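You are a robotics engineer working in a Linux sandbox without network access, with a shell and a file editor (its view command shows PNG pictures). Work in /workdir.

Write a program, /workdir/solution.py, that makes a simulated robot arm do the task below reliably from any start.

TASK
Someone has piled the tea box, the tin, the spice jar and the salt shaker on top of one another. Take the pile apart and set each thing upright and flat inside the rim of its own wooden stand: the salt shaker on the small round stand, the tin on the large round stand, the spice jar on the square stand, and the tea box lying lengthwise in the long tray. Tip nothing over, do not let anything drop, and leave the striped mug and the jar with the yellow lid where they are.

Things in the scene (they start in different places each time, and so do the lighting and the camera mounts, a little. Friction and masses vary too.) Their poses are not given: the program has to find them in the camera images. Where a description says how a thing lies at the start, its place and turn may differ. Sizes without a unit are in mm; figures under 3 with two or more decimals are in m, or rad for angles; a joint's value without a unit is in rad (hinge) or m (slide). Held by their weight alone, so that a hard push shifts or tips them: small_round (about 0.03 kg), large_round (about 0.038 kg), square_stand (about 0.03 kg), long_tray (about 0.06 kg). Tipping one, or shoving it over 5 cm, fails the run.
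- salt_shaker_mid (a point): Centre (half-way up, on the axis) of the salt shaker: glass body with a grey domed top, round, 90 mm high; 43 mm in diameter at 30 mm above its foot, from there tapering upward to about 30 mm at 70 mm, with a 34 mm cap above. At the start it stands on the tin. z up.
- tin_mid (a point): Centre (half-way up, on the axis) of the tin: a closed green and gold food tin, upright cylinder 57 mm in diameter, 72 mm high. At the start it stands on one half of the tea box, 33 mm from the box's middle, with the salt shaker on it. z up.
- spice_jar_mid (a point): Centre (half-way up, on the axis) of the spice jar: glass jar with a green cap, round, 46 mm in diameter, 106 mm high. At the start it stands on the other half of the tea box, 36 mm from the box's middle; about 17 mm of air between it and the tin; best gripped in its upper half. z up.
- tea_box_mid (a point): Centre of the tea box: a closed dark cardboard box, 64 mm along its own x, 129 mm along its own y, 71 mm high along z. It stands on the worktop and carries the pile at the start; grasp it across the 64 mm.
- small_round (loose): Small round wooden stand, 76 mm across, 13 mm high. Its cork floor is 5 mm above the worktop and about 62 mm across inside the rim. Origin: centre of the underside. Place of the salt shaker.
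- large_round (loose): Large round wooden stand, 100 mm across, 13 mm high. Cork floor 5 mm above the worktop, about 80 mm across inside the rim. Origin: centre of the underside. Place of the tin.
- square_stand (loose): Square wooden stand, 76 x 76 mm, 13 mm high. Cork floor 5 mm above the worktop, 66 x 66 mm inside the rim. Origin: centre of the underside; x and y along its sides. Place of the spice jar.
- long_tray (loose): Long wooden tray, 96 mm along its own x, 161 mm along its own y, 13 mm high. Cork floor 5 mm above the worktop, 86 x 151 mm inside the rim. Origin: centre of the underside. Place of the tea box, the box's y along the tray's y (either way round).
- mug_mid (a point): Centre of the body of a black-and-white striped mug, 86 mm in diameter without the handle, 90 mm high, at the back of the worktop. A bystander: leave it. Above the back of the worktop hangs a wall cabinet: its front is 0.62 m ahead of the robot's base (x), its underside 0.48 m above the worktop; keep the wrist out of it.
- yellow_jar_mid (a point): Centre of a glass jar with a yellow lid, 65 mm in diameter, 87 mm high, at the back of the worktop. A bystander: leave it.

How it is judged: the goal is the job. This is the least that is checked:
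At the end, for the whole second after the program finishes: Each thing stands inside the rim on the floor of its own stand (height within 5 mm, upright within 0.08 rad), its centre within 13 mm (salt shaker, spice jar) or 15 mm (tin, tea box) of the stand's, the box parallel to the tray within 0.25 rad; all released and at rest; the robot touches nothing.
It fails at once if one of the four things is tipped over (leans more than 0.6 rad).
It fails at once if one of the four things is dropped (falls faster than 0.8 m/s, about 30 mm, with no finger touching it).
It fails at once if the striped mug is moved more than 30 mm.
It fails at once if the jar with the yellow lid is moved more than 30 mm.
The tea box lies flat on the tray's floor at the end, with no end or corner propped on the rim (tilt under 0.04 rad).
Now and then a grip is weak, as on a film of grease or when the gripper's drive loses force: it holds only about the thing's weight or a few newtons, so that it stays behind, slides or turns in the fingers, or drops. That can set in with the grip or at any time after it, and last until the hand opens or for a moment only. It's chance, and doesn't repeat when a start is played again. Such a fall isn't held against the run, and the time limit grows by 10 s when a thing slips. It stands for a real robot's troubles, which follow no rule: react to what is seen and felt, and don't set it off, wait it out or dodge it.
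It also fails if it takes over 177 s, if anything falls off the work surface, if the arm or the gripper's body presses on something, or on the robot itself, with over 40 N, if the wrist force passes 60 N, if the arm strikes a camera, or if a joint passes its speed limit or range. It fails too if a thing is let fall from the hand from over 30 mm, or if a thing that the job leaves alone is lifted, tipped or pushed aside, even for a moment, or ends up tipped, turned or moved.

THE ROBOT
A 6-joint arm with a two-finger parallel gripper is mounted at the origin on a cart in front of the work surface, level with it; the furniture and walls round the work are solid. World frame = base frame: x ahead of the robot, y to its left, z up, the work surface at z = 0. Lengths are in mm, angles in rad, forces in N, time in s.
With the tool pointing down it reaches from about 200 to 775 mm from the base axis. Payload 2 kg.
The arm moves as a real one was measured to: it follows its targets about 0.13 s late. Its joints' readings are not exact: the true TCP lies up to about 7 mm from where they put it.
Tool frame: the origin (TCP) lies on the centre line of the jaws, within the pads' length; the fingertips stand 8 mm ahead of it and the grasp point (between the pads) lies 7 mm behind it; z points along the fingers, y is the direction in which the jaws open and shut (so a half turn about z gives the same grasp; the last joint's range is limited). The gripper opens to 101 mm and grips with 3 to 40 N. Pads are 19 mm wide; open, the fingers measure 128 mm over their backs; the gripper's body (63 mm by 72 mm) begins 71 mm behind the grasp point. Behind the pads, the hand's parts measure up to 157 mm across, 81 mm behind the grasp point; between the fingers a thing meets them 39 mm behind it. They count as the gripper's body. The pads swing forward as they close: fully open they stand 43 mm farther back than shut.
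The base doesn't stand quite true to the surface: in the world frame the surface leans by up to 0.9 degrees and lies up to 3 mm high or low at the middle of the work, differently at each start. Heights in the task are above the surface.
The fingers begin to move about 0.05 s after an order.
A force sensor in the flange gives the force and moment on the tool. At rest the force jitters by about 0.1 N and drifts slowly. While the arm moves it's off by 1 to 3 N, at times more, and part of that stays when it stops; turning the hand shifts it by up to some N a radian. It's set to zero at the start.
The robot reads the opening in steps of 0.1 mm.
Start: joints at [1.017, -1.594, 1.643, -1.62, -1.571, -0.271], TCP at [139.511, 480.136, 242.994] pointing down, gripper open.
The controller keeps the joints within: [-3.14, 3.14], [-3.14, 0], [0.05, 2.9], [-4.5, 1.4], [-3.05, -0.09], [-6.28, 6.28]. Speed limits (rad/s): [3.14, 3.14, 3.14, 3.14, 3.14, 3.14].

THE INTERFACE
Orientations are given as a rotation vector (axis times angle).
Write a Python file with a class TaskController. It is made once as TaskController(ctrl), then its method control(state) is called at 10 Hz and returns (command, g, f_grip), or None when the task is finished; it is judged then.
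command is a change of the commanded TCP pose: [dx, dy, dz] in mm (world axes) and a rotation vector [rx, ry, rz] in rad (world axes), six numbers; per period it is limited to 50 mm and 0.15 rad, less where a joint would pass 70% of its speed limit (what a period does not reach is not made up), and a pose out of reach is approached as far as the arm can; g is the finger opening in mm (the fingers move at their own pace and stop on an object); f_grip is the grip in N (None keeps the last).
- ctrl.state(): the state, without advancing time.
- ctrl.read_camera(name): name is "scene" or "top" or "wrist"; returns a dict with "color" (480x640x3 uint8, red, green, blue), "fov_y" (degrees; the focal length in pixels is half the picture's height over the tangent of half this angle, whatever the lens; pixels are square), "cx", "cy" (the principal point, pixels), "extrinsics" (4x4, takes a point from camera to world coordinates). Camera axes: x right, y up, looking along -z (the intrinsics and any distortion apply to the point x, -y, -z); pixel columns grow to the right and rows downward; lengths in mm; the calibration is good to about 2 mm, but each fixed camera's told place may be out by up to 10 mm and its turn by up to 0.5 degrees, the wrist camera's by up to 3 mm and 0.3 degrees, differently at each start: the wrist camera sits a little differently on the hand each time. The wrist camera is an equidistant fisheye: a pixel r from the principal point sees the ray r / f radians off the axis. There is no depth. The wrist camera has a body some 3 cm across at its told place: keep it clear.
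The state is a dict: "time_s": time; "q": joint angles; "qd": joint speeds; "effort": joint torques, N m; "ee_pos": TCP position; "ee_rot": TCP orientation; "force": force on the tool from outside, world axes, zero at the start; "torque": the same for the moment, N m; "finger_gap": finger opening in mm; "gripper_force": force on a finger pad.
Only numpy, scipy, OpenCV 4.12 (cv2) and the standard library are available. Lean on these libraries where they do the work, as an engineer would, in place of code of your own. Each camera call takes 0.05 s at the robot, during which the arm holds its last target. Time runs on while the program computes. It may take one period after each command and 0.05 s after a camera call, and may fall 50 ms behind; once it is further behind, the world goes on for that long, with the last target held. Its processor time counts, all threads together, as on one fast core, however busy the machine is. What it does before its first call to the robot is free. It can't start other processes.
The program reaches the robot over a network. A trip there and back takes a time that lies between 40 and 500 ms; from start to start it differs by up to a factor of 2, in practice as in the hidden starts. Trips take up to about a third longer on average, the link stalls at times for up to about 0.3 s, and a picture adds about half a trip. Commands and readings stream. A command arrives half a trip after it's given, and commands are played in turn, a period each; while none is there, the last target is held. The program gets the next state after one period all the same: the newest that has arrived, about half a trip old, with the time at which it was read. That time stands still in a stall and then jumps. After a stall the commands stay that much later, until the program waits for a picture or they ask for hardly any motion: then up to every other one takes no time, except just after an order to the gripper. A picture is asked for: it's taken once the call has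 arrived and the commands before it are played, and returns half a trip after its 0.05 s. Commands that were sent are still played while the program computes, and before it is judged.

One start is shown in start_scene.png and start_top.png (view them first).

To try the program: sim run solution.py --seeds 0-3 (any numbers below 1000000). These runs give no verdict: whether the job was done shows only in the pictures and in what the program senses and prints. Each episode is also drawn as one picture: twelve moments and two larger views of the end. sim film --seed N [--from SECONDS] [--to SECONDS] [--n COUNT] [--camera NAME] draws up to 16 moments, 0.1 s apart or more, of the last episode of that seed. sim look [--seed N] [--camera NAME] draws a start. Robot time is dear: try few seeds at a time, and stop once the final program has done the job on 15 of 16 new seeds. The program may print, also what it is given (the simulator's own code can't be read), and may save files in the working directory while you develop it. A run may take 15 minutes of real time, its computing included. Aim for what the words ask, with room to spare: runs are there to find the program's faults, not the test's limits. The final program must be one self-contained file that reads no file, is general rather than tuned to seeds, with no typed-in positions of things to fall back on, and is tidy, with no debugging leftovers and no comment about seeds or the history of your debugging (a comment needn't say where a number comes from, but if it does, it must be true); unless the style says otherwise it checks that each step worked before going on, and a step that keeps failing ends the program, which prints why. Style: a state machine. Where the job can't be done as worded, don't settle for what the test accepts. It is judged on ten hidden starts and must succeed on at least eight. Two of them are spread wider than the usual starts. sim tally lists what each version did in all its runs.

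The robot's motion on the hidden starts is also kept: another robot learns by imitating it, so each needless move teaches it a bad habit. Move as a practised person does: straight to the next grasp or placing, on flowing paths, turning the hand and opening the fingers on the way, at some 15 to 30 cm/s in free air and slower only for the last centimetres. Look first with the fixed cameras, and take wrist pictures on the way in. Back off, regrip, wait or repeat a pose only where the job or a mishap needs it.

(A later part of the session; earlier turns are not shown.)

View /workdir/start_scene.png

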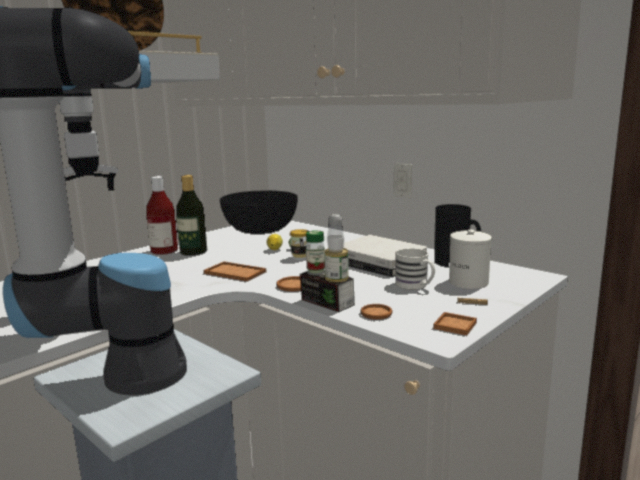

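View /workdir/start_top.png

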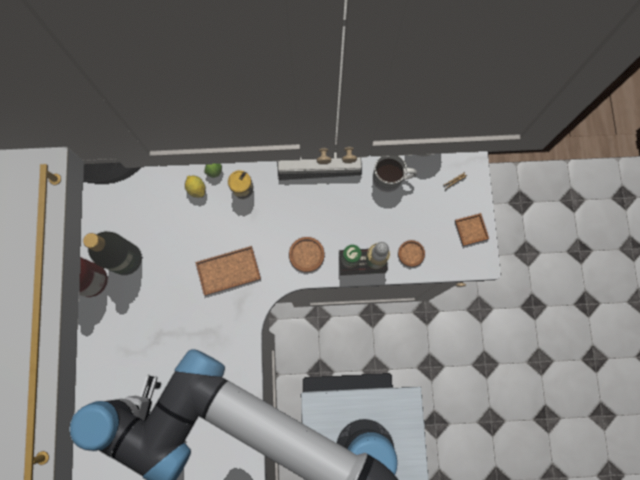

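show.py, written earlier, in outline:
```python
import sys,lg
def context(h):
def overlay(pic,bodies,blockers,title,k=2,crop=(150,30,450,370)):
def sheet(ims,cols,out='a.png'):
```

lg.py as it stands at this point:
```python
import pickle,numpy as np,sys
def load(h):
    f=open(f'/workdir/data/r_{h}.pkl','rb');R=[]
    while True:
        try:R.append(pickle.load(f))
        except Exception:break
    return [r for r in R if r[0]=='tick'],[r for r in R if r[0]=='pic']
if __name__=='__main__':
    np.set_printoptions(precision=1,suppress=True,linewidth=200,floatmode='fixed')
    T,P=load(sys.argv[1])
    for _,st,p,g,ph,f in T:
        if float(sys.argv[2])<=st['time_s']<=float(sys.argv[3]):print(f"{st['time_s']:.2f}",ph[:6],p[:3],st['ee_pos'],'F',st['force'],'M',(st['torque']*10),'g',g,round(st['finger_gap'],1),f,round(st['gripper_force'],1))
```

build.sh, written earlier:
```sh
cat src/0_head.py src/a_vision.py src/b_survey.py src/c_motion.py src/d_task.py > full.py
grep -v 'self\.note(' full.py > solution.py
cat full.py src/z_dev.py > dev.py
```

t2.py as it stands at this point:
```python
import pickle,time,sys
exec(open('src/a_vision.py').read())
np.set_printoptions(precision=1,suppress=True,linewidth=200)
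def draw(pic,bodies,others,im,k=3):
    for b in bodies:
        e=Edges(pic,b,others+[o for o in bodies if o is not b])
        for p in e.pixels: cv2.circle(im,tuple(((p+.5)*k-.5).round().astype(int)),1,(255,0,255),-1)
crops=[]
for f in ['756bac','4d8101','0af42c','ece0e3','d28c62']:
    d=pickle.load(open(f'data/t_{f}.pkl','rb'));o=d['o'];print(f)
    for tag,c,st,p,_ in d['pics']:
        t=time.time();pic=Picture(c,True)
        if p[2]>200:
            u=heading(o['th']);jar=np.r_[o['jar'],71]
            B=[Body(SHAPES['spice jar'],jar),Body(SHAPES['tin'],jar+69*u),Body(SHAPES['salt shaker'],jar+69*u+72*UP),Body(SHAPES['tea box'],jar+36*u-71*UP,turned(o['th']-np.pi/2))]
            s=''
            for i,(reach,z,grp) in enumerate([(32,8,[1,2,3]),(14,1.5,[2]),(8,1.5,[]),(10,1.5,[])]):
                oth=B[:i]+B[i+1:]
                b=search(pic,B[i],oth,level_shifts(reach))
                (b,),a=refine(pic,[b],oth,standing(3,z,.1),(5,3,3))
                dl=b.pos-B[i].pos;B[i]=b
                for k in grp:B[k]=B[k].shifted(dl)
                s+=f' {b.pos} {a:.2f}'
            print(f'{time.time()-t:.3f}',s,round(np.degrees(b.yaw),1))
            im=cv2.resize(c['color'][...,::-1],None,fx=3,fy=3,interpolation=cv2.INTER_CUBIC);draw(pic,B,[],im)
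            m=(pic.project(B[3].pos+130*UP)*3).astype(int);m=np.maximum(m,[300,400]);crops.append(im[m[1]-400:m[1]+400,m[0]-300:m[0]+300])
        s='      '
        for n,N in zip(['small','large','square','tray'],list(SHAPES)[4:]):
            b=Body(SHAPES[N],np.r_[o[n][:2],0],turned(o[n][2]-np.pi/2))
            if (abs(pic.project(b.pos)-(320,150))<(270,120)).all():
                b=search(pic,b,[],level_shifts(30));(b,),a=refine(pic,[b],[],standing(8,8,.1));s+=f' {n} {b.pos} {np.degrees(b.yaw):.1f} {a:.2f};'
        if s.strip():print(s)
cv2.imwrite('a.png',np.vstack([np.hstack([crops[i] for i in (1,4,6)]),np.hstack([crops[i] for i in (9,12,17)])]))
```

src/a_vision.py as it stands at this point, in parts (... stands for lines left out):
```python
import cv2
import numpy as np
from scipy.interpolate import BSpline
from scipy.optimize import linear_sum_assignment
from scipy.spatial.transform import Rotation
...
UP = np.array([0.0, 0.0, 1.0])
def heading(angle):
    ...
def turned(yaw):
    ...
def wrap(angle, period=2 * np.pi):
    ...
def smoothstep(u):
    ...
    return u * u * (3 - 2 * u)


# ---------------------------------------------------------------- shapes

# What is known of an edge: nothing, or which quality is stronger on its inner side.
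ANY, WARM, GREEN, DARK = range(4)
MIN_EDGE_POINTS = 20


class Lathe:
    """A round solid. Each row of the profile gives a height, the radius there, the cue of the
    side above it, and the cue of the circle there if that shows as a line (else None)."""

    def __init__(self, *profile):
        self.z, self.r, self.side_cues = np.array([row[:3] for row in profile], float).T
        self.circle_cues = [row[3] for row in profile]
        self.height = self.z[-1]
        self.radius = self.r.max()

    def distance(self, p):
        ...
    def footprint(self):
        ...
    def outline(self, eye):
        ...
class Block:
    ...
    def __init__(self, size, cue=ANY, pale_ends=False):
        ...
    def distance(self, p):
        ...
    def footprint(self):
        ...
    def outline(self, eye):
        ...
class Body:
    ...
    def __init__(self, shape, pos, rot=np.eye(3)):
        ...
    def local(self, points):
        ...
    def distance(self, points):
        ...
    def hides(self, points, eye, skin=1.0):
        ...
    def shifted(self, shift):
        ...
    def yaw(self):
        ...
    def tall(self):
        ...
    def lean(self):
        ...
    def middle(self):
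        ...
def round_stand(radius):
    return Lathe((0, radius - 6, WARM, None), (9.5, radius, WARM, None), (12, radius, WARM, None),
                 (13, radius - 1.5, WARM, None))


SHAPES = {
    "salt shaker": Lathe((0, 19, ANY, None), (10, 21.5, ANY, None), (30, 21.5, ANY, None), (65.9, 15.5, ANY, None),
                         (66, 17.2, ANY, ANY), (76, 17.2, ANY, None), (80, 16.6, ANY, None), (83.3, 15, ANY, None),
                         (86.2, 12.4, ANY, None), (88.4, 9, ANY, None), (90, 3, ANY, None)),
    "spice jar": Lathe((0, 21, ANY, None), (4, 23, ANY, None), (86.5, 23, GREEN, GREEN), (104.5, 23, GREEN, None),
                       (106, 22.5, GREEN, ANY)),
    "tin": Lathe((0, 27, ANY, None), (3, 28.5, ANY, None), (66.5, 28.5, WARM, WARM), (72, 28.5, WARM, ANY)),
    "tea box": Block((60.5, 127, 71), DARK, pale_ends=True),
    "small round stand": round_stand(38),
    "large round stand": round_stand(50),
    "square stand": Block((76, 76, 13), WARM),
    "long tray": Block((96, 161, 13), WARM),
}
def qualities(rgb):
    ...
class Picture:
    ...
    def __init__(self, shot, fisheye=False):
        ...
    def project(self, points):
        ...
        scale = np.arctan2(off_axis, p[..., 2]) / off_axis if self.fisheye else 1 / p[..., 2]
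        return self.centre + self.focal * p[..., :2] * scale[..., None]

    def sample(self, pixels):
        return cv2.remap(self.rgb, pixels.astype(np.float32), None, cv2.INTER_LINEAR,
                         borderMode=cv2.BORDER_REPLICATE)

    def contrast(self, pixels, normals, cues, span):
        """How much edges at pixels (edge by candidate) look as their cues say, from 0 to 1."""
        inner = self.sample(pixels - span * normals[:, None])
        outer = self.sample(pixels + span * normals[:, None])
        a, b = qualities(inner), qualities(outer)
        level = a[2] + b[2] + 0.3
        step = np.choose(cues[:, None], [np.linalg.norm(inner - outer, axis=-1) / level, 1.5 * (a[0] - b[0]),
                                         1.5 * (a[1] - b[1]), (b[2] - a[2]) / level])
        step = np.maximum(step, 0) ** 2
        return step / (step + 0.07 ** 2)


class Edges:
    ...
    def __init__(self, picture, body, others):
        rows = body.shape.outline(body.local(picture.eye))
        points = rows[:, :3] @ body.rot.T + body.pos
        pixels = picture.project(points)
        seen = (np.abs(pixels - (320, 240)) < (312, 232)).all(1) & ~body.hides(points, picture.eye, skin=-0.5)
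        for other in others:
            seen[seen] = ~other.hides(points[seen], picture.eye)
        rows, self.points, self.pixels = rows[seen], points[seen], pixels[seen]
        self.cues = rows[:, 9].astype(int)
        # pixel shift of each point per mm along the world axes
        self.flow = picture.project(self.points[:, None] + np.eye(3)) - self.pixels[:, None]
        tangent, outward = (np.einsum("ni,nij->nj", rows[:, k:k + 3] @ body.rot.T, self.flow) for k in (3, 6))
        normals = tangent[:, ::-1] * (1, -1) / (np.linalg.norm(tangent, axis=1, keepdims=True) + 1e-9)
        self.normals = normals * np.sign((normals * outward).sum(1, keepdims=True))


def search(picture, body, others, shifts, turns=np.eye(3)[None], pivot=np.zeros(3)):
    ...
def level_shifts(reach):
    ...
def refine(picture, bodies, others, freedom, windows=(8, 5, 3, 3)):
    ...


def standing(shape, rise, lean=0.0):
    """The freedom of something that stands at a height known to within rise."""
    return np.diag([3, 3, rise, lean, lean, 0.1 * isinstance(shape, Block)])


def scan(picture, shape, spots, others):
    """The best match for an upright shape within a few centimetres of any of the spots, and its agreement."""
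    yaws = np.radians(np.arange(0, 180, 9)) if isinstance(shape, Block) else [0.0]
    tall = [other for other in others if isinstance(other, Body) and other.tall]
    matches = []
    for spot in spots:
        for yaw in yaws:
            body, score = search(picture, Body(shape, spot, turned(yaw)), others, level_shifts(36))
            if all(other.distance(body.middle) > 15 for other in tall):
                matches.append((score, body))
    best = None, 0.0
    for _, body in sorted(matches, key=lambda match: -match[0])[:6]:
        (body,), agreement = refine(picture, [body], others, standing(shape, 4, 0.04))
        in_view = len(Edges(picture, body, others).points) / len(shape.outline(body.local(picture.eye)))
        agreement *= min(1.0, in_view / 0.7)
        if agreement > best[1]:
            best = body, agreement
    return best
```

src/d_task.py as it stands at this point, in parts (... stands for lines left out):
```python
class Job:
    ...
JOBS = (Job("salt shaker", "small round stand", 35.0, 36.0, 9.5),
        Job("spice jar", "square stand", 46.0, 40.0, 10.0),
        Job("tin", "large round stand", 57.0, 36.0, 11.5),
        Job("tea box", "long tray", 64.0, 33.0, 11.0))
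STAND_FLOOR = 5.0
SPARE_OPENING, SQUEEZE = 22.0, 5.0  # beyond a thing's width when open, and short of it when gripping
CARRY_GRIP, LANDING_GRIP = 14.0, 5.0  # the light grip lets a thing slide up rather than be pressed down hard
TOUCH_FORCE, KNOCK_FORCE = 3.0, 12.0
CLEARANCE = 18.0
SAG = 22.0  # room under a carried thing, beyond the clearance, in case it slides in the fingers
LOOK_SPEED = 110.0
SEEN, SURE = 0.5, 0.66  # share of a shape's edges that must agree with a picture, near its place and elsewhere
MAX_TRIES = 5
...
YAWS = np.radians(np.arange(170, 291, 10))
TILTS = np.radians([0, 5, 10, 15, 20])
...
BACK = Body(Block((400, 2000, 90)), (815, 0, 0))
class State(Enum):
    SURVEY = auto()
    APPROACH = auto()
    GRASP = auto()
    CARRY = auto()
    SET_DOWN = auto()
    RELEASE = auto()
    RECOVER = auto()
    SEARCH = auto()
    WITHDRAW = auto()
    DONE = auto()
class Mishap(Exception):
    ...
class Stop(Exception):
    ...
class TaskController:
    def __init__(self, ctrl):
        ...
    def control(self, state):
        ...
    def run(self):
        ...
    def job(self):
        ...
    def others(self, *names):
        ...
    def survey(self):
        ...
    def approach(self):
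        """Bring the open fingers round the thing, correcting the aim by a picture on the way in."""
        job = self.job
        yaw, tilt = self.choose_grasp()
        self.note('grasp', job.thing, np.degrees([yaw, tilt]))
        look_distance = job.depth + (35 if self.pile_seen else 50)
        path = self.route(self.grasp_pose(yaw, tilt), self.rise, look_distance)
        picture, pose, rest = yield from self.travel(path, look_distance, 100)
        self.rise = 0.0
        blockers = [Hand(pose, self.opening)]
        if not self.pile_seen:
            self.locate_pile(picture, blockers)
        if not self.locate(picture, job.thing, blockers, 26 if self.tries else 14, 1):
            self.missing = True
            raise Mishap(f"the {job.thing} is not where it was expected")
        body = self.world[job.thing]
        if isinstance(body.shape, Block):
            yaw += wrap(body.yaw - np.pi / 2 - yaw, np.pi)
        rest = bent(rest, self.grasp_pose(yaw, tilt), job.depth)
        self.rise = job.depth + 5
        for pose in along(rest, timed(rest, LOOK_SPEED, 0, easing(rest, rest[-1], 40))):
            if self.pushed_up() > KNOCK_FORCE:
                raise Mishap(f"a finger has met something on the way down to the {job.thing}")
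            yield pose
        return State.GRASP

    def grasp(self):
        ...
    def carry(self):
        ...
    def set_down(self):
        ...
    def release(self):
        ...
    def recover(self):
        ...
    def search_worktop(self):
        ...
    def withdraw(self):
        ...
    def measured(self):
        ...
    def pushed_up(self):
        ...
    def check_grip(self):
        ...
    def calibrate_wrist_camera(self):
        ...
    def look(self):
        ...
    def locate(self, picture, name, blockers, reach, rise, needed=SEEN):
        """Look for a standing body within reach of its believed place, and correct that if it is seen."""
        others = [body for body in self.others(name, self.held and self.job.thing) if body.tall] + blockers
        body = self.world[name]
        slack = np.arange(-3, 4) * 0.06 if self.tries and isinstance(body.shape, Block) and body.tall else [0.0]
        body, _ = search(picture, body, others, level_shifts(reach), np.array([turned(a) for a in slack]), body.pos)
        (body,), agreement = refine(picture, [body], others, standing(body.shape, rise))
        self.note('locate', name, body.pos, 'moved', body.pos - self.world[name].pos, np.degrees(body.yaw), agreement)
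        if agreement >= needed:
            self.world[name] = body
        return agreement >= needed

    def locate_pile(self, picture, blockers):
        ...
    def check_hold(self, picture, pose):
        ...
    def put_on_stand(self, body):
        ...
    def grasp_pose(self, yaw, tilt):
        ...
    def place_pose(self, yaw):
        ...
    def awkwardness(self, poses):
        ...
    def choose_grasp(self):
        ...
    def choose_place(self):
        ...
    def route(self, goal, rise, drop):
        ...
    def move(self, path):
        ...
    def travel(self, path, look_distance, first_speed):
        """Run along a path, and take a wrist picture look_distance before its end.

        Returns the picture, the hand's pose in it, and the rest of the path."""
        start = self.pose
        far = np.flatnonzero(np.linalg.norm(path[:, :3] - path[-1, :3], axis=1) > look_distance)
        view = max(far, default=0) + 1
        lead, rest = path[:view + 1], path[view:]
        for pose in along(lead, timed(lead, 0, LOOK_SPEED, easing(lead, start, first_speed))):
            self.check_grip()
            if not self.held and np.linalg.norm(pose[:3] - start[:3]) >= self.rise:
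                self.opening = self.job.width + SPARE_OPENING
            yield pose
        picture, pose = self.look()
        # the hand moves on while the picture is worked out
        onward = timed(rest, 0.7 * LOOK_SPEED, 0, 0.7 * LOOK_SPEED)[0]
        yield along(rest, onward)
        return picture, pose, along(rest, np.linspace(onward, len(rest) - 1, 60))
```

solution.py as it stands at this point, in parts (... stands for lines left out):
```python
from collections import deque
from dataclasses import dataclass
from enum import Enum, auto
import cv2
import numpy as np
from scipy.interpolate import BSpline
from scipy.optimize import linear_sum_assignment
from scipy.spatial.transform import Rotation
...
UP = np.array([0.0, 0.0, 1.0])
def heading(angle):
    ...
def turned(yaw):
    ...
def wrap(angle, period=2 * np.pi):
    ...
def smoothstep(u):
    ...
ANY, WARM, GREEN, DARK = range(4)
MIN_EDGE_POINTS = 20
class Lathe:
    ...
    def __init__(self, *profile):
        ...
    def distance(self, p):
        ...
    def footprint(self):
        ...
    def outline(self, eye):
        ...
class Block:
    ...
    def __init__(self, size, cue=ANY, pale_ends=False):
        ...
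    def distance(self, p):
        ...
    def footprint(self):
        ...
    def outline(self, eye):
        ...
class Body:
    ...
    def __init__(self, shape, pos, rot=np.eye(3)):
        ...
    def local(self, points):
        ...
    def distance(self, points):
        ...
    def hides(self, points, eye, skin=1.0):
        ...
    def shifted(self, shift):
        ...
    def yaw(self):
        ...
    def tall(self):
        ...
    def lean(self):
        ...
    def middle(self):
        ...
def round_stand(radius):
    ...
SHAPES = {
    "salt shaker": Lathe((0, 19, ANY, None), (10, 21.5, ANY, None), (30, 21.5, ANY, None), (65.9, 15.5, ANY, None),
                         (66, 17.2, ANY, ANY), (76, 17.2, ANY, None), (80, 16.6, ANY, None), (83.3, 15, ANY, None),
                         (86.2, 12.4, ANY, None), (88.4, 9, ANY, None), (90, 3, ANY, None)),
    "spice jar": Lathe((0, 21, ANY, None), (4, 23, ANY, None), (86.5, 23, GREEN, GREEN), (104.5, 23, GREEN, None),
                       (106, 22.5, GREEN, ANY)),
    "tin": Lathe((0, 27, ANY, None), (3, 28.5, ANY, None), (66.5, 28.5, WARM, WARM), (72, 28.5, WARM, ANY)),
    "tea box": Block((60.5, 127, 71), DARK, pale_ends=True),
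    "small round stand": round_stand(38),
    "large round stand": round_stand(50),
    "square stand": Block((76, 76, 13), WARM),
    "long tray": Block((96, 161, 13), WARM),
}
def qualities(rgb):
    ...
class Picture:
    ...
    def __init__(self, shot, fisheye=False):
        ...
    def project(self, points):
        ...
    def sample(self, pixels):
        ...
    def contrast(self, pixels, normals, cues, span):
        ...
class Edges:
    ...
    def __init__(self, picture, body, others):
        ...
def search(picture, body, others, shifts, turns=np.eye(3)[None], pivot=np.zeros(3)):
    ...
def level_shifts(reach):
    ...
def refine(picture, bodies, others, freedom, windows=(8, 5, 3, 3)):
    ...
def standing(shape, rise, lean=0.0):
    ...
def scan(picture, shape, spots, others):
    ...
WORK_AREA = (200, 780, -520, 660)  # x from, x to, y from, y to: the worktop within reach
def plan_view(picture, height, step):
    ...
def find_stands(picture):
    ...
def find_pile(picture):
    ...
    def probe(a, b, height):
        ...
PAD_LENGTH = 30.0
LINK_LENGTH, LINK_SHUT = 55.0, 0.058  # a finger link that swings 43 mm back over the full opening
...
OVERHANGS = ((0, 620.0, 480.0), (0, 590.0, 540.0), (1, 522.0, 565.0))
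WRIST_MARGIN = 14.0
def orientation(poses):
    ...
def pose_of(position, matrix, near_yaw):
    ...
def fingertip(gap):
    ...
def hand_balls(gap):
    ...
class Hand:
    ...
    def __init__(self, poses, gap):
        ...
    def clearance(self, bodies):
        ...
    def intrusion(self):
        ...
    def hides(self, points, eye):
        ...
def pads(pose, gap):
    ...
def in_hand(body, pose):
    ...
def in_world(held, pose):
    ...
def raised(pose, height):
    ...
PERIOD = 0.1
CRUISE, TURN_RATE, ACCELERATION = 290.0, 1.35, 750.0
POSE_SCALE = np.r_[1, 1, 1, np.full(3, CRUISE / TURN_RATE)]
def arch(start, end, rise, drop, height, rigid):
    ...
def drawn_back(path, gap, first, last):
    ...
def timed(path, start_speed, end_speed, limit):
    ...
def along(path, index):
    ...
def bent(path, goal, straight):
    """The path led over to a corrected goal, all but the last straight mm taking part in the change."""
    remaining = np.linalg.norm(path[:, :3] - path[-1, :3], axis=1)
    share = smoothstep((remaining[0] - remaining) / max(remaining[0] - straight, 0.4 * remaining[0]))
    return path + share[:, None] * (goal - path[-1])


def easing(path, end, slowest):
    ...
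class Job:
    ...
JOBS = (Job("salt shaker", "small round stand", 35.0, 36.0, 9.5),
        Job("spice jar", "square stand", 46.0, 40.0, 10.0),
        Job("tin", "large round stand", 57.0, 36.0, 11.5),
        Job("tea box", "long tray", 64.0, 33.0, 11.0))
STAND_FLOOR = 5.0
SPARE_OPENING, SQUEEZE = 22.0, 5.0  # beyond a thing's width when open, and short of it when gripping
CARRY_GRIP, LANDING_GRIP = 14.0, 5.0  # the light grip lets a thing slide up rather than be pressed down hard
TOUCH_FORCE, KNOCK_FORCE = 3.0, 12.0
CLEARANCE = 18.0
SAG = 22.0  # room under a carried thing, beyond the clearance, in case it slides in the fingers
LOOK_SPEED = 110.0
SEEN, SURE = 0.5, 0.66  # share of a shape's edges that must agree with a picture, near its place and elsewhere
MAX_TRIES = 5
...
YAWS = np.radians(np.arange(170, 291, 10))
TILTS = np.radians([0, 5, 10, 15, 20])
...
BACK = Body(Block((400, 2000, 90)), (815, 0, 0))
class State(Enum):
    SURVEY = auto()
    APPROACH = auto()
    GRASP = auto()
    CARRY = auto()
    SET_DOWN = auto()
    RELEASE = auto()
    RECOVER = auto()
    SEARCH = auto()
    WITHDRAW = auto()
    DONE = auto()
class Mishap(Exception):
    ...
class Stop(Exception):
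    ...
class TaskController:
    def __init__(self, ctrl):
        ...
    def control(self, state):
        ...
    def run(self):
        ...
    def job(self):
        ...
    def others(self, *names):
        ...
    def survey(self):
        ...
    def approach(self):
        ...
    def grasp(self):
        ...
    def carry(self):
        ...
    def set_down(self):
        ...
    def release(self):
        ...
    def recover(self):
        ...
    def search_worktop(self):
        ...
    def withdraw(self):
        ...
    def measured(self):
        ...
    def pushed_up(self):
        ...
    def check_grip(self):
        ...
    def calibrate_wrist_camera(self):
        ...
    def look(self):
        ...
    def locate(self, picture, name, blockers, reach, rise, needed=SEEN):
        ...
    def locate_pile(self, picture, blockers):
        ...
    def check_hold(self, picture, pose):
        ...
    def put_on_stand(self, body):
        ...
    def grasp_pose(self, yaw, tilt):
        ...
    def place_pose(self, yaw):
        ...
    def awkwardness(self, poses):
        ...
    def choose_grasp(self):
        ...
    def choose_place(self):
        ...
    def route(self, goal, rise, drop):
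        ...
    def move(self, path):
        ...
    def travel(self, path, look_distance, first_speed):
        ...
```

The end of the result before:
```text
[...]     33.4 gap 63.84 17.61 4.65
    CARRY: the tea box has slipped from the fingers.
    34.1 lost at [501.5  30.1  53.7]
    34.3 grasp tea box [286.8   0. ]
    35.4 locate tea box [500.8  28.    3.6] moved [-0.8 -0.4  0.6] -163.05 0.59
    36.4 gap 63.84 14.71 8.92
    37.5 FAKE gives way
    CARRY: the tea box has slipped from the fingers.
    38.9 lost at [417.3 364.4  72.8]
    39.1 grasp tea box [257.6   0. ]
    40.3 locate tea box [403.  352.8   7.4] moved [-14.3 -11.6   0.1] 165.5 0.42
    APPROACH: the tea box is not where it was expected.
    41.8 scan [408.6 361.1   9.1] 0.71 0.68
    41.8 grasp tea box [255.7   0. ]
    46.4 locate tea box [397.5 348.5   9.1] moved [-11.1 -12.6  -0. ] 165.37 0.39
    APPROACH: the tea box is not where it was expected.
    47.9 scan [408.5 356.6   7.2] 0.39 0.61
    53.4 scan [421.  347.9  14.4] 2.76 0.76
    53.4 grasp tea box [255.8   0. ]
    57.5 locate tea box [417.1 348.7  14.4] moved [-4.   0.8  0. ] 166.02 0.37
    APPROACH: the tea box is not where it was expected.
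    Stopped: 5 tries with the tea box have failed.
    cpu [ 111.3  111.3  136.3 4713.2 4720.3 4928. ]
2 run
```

```bash
cd /workdir; cat > sh2.py <<'E'
from show import *
ims=[]
for a in sys.argv[1:]:
    h,ts=a.split(':');C=context(h)
    for t in eval(ts+','):
        i=int(np.argmin([abs(c[2][7]['time_s']-t) for c in C]));pic,pose,r,nx=C[i];thing=r[6];job=[j for j in JOBS if j.thing==thing][0]
        B=[Body(SHAPES[thing],*nx[4][thing])] if thing in nx[4] and r[2]!='CARRY' else []
        if r[2]=='CARRY':B=[in_world(Body(SHAPES[thing],*(nx[5] or r[5])),pose)]
        ims.append(overlay(pic,B,[Hand(pose,job.width+22*(r[2]!='CARRY'))],f"{h} {i} {r[2]} {r[7]['time_s']:.1f}",1.5,(110,0,510,400)))
sheet(ims,3)
E
python3 sh2.py 173bf4:32,35.1,40,41.5,46.1,47.6 826111:29.3,30.6,33.6,35.2,49.9,55.5
```

View /workdir/a.png

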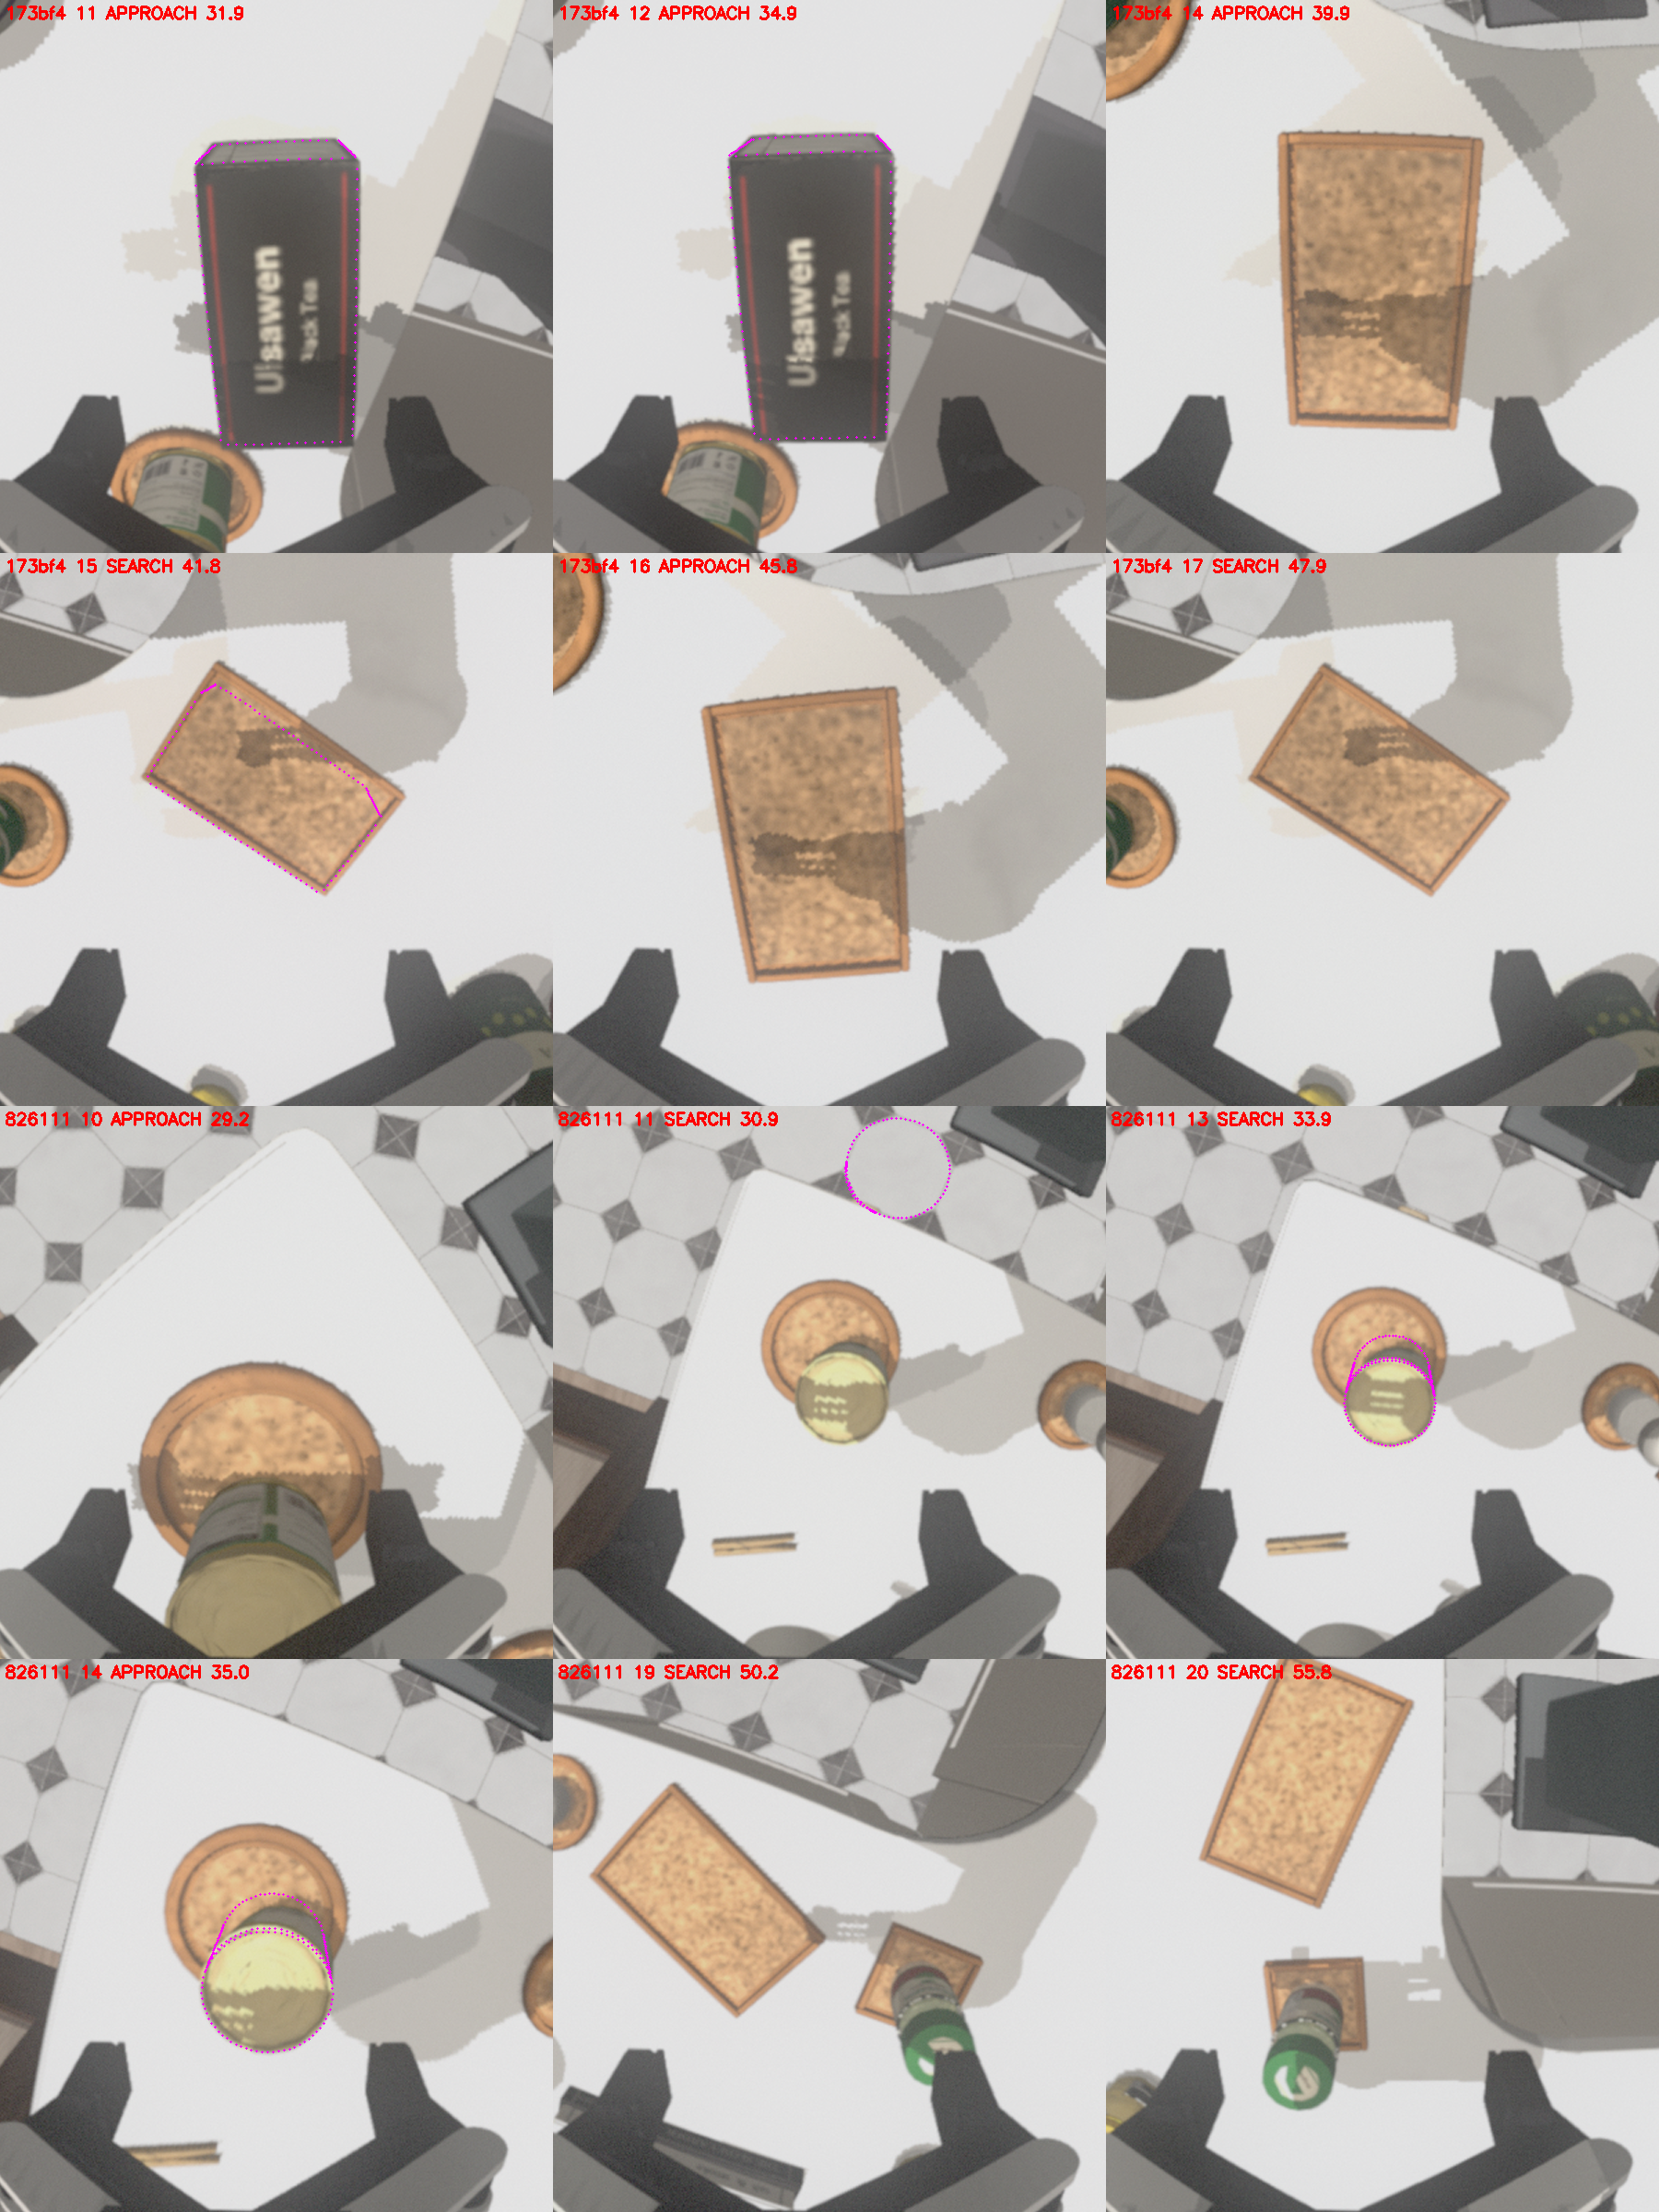

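```bash
cd /workdir; python3 lg.py 173bf4 33.2 34.3; echo; python3 lg.py 826111 43.4 44.6; echo; python3 lg.py 826111 46.6 47.8
```

```text
33.27 GRASP [501.7  28.5  36.3] [501.6  28.5  36.5] F [-1.6  4.9 -0.4] M [ 1.9  0.5 -1.1] g 59.0 66.2 14.0 0.0
33.38 CARRY [501.7  28.5  40.0] [501.8  28.4  36.6] F [-2.4  5.4  4.5] M [ 2.9  4.2 -1.2] g 59.0 63.8 14.0 17.6
33.49 CARRY [501.7  28.5  50.5] [501.8  28.4  36.6] F [-1.9  4.8  1.9] M [ 2.5 -0.7 -1.1] g 59.0 63.8 14.0 17.4
33.59 CARRY [501.7  28.5  67.8] [501.8  28.4  36.5] F [-1.8  5.1  1.9] M [ 2.7 -0.9 -1.3] g 59.0 63.8 14.0 17.4
33.69 CARRY [501.4  29.4  92.3] [501.5  28.5  37.2] F [-1.6  4.7 -1.9] M [ 1.9 -0.0 -1.0] g 59.0 63.8 14.0 17.0
33.76 CARRY [499.5  37.1 118.7] [501.4  28.5  39.6] F [-2.9  4.5 -2.2] M [ 2.4  0.2 -1.0] g 59.0 63.8 14.0 17.0
33.89 CARRY [495.4  53.3 139.9] [501.4  28.5  52.5] F [-3.2  6.1 -2.8] M [ 1.9  1.1 -1.0] g 59.0 63.7 14.0 16.3
34.00 CARRY [489.9  75.3 154.7] [501.5  28.8  71.7] F [-1.9  4.9 -3.1] M [ 1.2  1.2 -1.0] g 59.0 63.2 14.0 15.8
34.07 RECOVE [486.6  88.6 163.5] [501.5  30.1  87.0] F [-3.1  2.6 -1.5] M [ 1.1  0.3 -0.9] g 86.0 59.1 14.0 0.0
34.19 RECOVE [485.2  94.1 167.2] [499.5  39.7 117.6] F [-1.1  3.8 -1.0] M [ 1.0 -0.0 -1.2] g 86.0 58.9 14.0 0.0
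34.26 APPROA [486.1  90.7 168.9] [497.1  49.5 131.9] F [-1.3  5.2  0.0] M [ 0.6  0.4 -0.9] g 86.0 58.9 14.0 0.0

43.47 GRASP [398.9 337.7  32.6] [398.8 337.7  32.8] F [-2.0 -3.4  0.7] M [ 0.7 -0.8 -0.9] g 59.0 68.3 14.0 0.0
43.57 CARRY [398.9 337.7  36.4] [399.0 337.8  32.9] F [-3.0 -4.0  5.4] M [-1.6  2.3 -1.1] g 59.0 63.8 14.0 16.5
43.67 CARRY [398.9 337.7  47.7] [399.0 337.8  32.9] F [-2.8 -4.0  5.8] M [-2.2  3.0 -1.1] g 59.0 63.8 14.0 16.5
43.77 CARRY [398.9 337.7  66.1] [398.8 337.7  33.1] F [-1.7 -3.0 -2.7] M [ 1.1 -0.3 -0.9] g 59.0 63.8 14.0 17.0
43.88 CARRY [399.1 337.1  92.2] [398.4 337.5  37.0] F [-1.1 -2.5 -4.1] M [ 1.2 -0.3 -0.6] g 59.0 63.8 14.0 17.1
43.98 CARRY [400.9 332.0 120.9] [398.5 337.5  47.2] F [-0.8 -2.7 -4.3] M [ 1.0 -0.4 -0.6] g 59.0 63.8 14.0 17.1
44.05 CARRY [405.1 319.9 147.1] [398.6 337.5  59.5] F [-0.3 -4.2 -5.2] M [ 1.3 -0.2 -0.7] g 59.0 63.8 14.0 17.1
44.17 CARRY [411.7 301.2 168.4] [399.4 336.6  86.5] F [-1.4 -2.1 -1.3] M [ 1.1 -0.5 -0.7] g 59.0 63.8 14.0 16.7
44.27 CARRY [419.9 277.8 183.8] [401.3 332.1 113.7] F [-0.5 -2.9 -0.7] M [ 1.8  0.0 -0.9] g 59.0 62.1 14.0 0.0
44.38 RECOVE [424.8 263.7 193.1] [405.8 320.4 142.0] F [-1.5 -1.7  1.2] M [ 1.7 -0.3 -0.9] g 86.0 59.1 14.0 0.0
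44.48 RECOVE [426.9 257.9 196.9] [411.9 303.0 163.7] F [-1.9 -2.4  0.9] M [ 1.3 -0.3 -0.8] g 86.0 58.9 14.0 0.0
44.58 APPROA [425.9 260.7 198.4] [418.9 282.9 179.9] F [-0.9 -3.2  1.5] M [-0.3 -0.6 -0.6] g 86.0 65.1 14.0 0.0

46.66 GRASP [402.4 340.9  33.2] [402.3 340.9  34.3] F [-1.4 -2.5  0.3] M [ 0.4 -0.7 -0.9] g 59.0 80.0 14.0 0.0
46.76 GRASP [402.4 340.9  33.2] [402.3 340.9  33.4] F [-1.5 -3.2  0.5] M [ 0.6 -0.7 -0.8] g 59.0 67.3 14.0 0.0
46.83 CARRY [402.4 340.9  36.7] [402.6 341.0  33.5] F [-2.3 -4.1  5.2] M [-1.7  1.9 -0.8] g 59.0 63.8 14.0 17.4
46.96 CARRY [402.4 340.9  47.0] [402.6 341.0  33.5] F [-2.6 -4.0  5.3] M [-1.9  2.3 -0.8] g 59.0 63.8 14.0 17.5
47.05 CARRY [402.4 340.9  63.8] [402.3 340.9  33.7] F [-1.5 -3.1 -2.8] M [ 0.8 -0.4 -0.7] g 59.0 63.8 14.0 17.0
47.15 CARRY [402.5 340.6  87.6] [402.0 340.8  36.7] F [-1.6 -3.2 -4.4] M [ 1.1 -0.5 -0.7] g 59.0 63.8 14.0 17.1
47.25 CARRY [403.7 336.9 115.2] [402.0 340.8  45.5] F [-1.7 -3.8 -5.4] M [ 0.9 -0.6 -0.8] g 59.0 63.8 14.0 17.1
47.36 CARRY [407.0 327.1 141.0] [402.2 340.7  62.4] F [-1.5 -2.6 -3.8] M [ 1.1 -0.6 -0.9] g 59.0 63.8 14.0 17.1
47.45 CARRY [412.5 310.8 162.9] [402.6 340.2  82.5] F [-1.3 -3.7 -2.3] M [ 1.8 -0.4 -0.8] g 59.0 63.8 14.0 17.1
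47.55 CARRY [419.6 289.7 179.5] [404.1 336.8 108.3] F [-1.5 -1.6 -2.7] M [ 2.6 -0.2 -0.9] g 59.0 63.8 14.0 17.1
47.66 CARRY [427.7 265.5 190.7] [407.5 327.3 135.9] F [-1.5 -2.1 -3.7] M [ 2.6 -0.0 -0.8] g 59.0 63.8 14.0 17.1
47.76 CARRY [436.3 239.9 197.4] [412.6 312.2 158.0] F [-4.2 -2.8 -1.5] M [ 2.3 -0.3 -0.8] g 59.0 63.8 14.0 17.1
```

```bash
cd /workdir; python3 - <<'E'
s=open('src/a_vision.py').read()
s=s.replace("Block((60.5, 127, 71)","Block((60.5, 128.5, 71)")
s=s.replace("        self.circle_cues = [row[3] for row in profile]\n","        self.circle_cues = [row[3] for row in profile]\n        self.cue = profile[-1][2]\n")
a=s.index("        seen = (np.abs(pixels");b=s.index("        self.cues = rows")
s=s[:a]+'''        seen = (np.abs(pixels - (320, 240)) < (312, 232)).all(1) & ~body.hides(points, picture.eye, skin=-0.5)
        # an edge that runs nearly along the line of sight shows too little of itself
        tangents, sight = rows[:, 3:6] @ body.rot.T, points - picture.eye
        seen &= np.abs((tangents * sight).sum(1)) < 0.96 * np.linalg.norm(tangents, axis=1) * np.linalg.norm(sight, axis=1)
        for other in others:
            seen[seen] = ~other.hides(points[seen], picture.eye)
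        rows, self.points, self.pixels = rows[seen], points[seen], pixels[seen]
'''+s[b:]
s=s.replace('''    def contrast(self''','''    def coloured(self, points, cue):
        """The share of the points that have the colour a cue stands for; for ANY, that is grey."""
        warmth, green, brightness = qualities(self.sample(self.project(points)[None]))
        return np.mean([(np.abs(warmth) < 0.06) & (green < 0.03), warmth > 0.04, green > 0.025,
                        (brightness < 0.55) & (warmth < 0.06)][cue])

    def contrast(self''')
a=s.index("def scan(");s=s[:a]+'''def scan(picture, shape, spots, others):
    """The best match for an upright shape within a few centimetres of any of the spots, and its agreement."""
    yaws = np.radians(np.arange(0, 180, 9)) if isinstance(shape, Block) else [0.0]
    shifts, top = level_shifts(36), shape.height * UP
    tall = [other for other in others if isinstance(other, Body) and other.tall]
    matches = []
    for spot in spots:
        if picture.coloured(spot + top + shifts, shape.cue) < 0.1:
            continue
        for yaw in yaws:
            body, score = search(picture, Body(shape, spot, turned(yaw)), others, shifts)
            lid = body.pos + top + 0.8 * shape.footprint() @ body.rot.T
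            if picture.coloured(lid, shape.cue) > 0.6 and all(other.distance(body.middle) > 15 for other in tall):
                matches.append((score, body))
    best = None, 0.0
    for _, body in sorted(matches, key=lambda match: -match[0])[:6]:
        (body,), agreement = refine(picture, [body], others, standing(shape, 4, FALLEN_LEAN))
        in_view = len(Edges(picture, body, others).points) / max(len(Edges(picture, body, []).points), 1)
        agreement *= min(1.0, in_view / 0.7)
        if agreement > best[1]:
            best = body, agreement
    return best
'''
s=s.replace("MIN_EDGE_POINTS = 20\n","MIN_EDGE_POINTS = 20\nFALLEN_LEAN = 0.05  # how far a thing may lean after a fall, propped on a rim\n")
open('src/a_vision.py','w').write(s)
s=open('src/d_task.py').read()
s=s.replace('''        slack = np.arange(-3, 4) * 0.06 if self.tries and isinstance(body.shape, Block) and body.tall else [0.0]
''','''        fallen = self.tries > 0 and self.phase is State.APPROACH
        slack = 0.06 * np.arange(-4, 5) if fallen and isinstance(body.shape, Block) else [0.0]
''').replace("standing(body.shape, rise))","standing(body.shape, rise, FALLEN_LEAN * fallen))")
s=s.replace("26 if self.tries else 14, 1)","*((30, 3) if self.tries else (14, 1)))")
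s=s.replace("        if not self.locate(picture, job.thing, blockers, *((30, 3) if self.tries else (14, 1))):","        reach, rise = (30, 2) if self.tries else (14, 1)\n        if not self.locate(picture, job.thing, blockers, reach, rise):")
s=s.replace('''        far = np.flatnonzero(np.linalg.norm(path[:, :3] - path[-1, :3], axis=1) > look_distance)
        view = max(far, default=0) + 1
''','''        remaining = np.linalg.norm(path[:, :3] - path[-1, :3], axis=1)
        view = np.flatnonzero(remaining >= min(look_distance, remaining.max()))[-1] + 1
''')
open('src/d_task.py','w').write(s)
E
sh build.sh; python3 t7.py | grep "^("; cat > t8.py <<'E'
from show import *
import time
for h,ts in (('173bf4',(41.8,47.9,31.9)),('826111',(30.9,33.9,50.2,55.8))):
    C=context(h)
    for t in ts:
        pic,pose,r,nx=C[int(np.argmin([abs(c[2][7]['time_s']-t) for c in C]))];thing=r[6];job=[j for j in JOBS if j.thing==thing][0]
        W=[Body(SHAPES[k],*v) for k,v in r[4].items() if k!=thing];t0=time.time()
        b,a=scan(pic,SHAPES[thing],[np.r_[pose[:2]+(x,y),1] for x in range(-100,101,50) for y in range(-100,101,50)],W+[Hand(pose,job.width+22)])
        print(h,t,thing,b and b.pos,b and round(np.degrees(b.lean)),round(a,2),round(time.time()-t0,1))
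E
python3 t8.py
cat > t9.py <<'E'
import solution as S, numpy as np, sys
from solution import *
np.set_printoptions(precision=0,suppress=True,linewidth=200)
rng=np.random.default_rng(1)
def furniture(path,gap):
    h=Hand(path,gap);c,r=h.centres,h.radii;d=[]
    for ax,f,u in ((0,620,480),(1,527,573)):
        d.append((np.hypot(np.maximum(f-c[...,ax],0),np.maximum(u-c[...,2],0))-r).min())
    d.append(min((np.linalg.norm(c-(605,y,565),axis=-1)-r-17).min() for y in (22,70)))
    bz=np.interp(c[...,2],[0,170,225,273,290],[46,46,18,18,-30]);d.append((np.hypot(c[...,0]-539,c[...,1]-620)-bz-r).min())
    return d
out=[]
for n in range(250):
    while True:
        ys=np.sort(rng.uniform(-360,500,5))[::-1];names=['tea box','long tray','small round stand','large round stand','square stand']
        names=list(rng.permutation(names[:2]))+names[2:];names=names[:1]+list(rng.permutation(names[1:]))
        P={k:np.r_[rng.uniform(350 if y>330 else 470,605),y,0] for k,y in zip(names,ys)}
        R=dict(zip(['tea box','long tray','small round stand','large round stand','square stand'],(65,85,38,50,45)))
        if all(np.linalg.norm(P[a]-P[b])>R[a]+R[b]+12 for a in P for b in P if a<b):break
    W={k:Body(SHAPES[k],P[k],turned(rng.uniform(-.6,.6)+np.pi*rng.integers(2))) for k in P};u=W['tea box'].rot[:,1];b=P['tea box']
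    W['tin']=Body(SHAPES['tin'],b+33*u+71*UP);W['salt shaker']=Body(SHAPES['salt shaker'],b+33*u+143*UP);W['spice jar']=Body(SHAPES['spice jar'],b-36*u+71*UP)
    c=TaskController(None);c.world=W;c.pose=np.r_[139.5,480.1,243,1.288,0,0]
    for job in JOBS:
        yaw,tilt=c.choose_grasp();ld=job.depth+(50 if job is JOBS[0] else 35);op=job.width+22
        p=c.route(c.grasp_pose(yaw,tilt),c.rise,ld);c.pose=p[-1]
        tall=[x for x in c.others(job.thing) if x.tall];tk=along(p,timed(p,0,0,290));st=np.abs(np.diff(tk,axis=0)).max(0)
        out.append((n,job.thing,'app',*furniture(p[(40 if job is JOBS[0] else 0):],op),Hand(p,op).clearance(tall).min() if tall else 99,Hand(p,op).clearance([W[job.thing]]).min(),99,p[:,2].max(),st[3]*100,W[job.thing].pos[0],W[job.thing].pos[1]))
        c.held=in_hand(W[job.thing],c.pose);p=c.route(c.place_pose(c.choose_place()),job.depth+3,55);c.pose=p[-1]
        rim=np.vstack([c.held.shape.footprint()+z*UP for z in (0,30,60)])@c.held.rot.T+c.held.pos;pts=p[:,None,:3]+rim@np.swapaxes(orientation(p),1,2)
        far=np.linalg.norm(p[:,:3]-p[0,:3],axis=1)>20
        out.append((n,job.thing,'car',*furniture(p,job.width),min(Hand(p,job.width).clearance(tall).min(),Hand(p[-1:],op).clearance(tall).min()),99,min(x.distance(pts[far]).min() for x in tall),p[:,2].max(),0,W[job.stand].pos[0],W[job.stand].pos[1]))
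        c.put_on_stand(in_world(c.held,c.pose));c.rise=job.depth+5;c.todo.pop(0)
A=np.array([o[3:] for o in out])
for i,nm in enumerate('cabinet shelf knob bottle hand-others hand-thing carried'.split()):
    k=np.argsort(A[:,i])[:4];print(nm,np.percentile(A[:,i],[0,1,5]),[(out[j][:3],A[j,i].round(),A[j,-2:].round().tolist()) for j in k])
print('z max',A[:,7].max(),'yaw step',A[:,8].max())
E
python3 t9.py
```

```text
('APPROACH', 'salt shaker', 12) 45 err max 0.1 agree min/mean 0.71 0.81
('APPROACH', 'salt shaker', 26) 45 err max 0.2 agree min/mean 0.73 0.81
('CARRY', 'small round stand', 12) 39 err max 3.9 agree min/mean 0.75 0.96
('CARRY', 'small round stand', 26) 39 err max 3.9 agree min/mean 0.75 0.97
('RELEASE', 'salt shaker', 12) 33 err max 0.5 agree min/mean 0.69 0.8
('RELEASE', 'salt shaker', 26) 33 err max 0.8 agree min/mean 0.7 0.8
('APPROACH', 'spice jar', 12) 39 err max 0.4 agree min/mean 0.73 0.83
('APPROACH', 'spice jar', 26) 39 err max 0.4 agree min/mean 0.7 0.83
('CARRY', 'square stand', 12) 33 err max 14.2 agree min/mean 0.51 0.95
('CARRY', 'square stand', 26) 33 err max 14.2 agree min/mean 0.85 0.98
('RELEASE', 'spice jar', 12) 27 err max 1.4 agree min/mean 0.71 0.82
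('RELEASE', 'spice jar', 26) 27 err max 1.4 agree min/mean 0.72 0.82
('APPROACH', 'tin', 12) 30 err max 0.6 agree min/mean 0.65 0.77
('APPROACH', 'tin', 26) 30 err max 0.5 agree min/mean 0.64 0.77
('CARRY', 'large round stand', 12) 30 err max 12.3 agree min/mean 0.95 0.99
('CARRY', 'large round stand', 26) 30 err max 12.3 agree min/mean 0.95 0.99
('RELEASE', 'tin', 12) 21 err max 0.6 agree min/mean 0.64 0.78
('RELEASE', 'tin', 26) 21 err max 3.3 agree min/mean 0.64 0.78
('APPROACH', 'tea box', 12) 24 err max 1.0 agree min/mean 0.78 0.91
('APPROACH', 'tea box', 26) 24 err max 1.0 agree min/mean 0.78 0.91
('CARRY', 'long tray', 12) 18 err max 4.2 agree min/mean 0.93 0.98
('CARRY', 'long tray', 26) 18 err max 4.2 agree min/mean 0.92 0.98
173bf4 41.8 tea box None None 0.0 0.2
173bf4 47.9 tea box None None 0.0 0.2
173bf4 31.9 tea box [503.3  21.    6.8] 0 0.66 3.9
826111 30.9 tin [ 542.5 -292.8    4. ] 3 0.8 0.2
826111 33.9 tin [ 539.2 -289.3    4.4] 5 0.8 0.2
826111 50.2 tea box [360.4 186.9   1.7] 1 0.35 2.4
826111 55.8 tea box [344.6   3.3   1.2] 1 0.6 2.1
cabinet [-15.  13.  14.] [((28, 'spice jar', 'car'), np.float64(-15.0), [601.0, 434.0]), ((28, 'tin', 'app'), np.float64(-13.0), [377.0, 524.0]), ((49, 'tea box', 'car'), np.float64(10.0), [605.0, 472.0]), ((115, 'tea box', 'car'), np.float64(11.0), [601.0, 245.0])]
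shelf [19. 19. 22.] [((203, 'salt shaker', 'app'), np.float64(19.0), [618.0, 521.0]), ((212, 'salt shaker', 'app'), np.float64(19.0), [539.0, 500.0]), ((13, 'salt shaker', 'app'), np.float64(19.0), [471.0, 511.0]), ((102, 'salt shaker', 'app'), np.float64(19.0), [550.0, 470.0])]
knob [12. 14. 19.] [((25, 'tea box', 'car'), np.float64(12.0), [566.0, -298.0]), ((34, 'tea box', 'car'), np.float64(12.0), [569.0, 496.0]), ((144, 'salt shaker', 'car'), np.float64(12.0), [554.0, -1.0]), ((21, 'spice jar', 'car'), np.float64(13.0), [570.0, -13.0])]
bottle [-1. 29. 54.] [((188, 'tin', 'app'), np.float64(-1.0), [587.0, 525.0]), ((160, 'tin', 'app'), np.float64(-0.0), [583.0, 518.0]), ((126, 'tin', 'app'), np.float64(4.0), [593.0, 515.0]), ((188, 'tin', 'car'), np.float64(8.0), [595.0, -330.0])]
hand-others [ 3. 12. 15.] [((126, 'spice jar', 'app'), np.float64(3.0), [614.0, 449.0]), ((15, 'spice jar', 'app'), np.float64(4.0), [601.0, -306.0]), ((168, 'spice jar', 'app'), np.float64(6.0), [584.0, -129.0]), ((235, 'spice jar', 'app'), np.float64(7.0), [611.0, -170.0])]
hand-thing [ 9. 11. 11.] [((92, 'spice jar', 'app'), np.float64(9.0), [559.0, 138.0]), ((190, 'spice jar', 'app'), np.float64(9.0), [500.0, 270.0]), ((208, 'spice jar', 'app'), np.float64(10.0), [520.0, -262.0]), ((139, 'spice jar', 'app'), np.float64(11.0), [517.0, -324.0])]
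carried [-3. 11. 14.] [((243, 'tea box', 'car'), np.float64(-3.0), [522.0, -314.0]), ((234, 'tea box', 'car'), np.float64(3.0), [563.0, 406.0]), ((45, 'tea box', 'car'), np.float64(8.0), [465.0, 388.0]), ((28, 'spice jar', 'car'), np.float64(9.0), [601.0, 434.0])]
z max 305.6208853361377 yaw step 13.078969992368883
```

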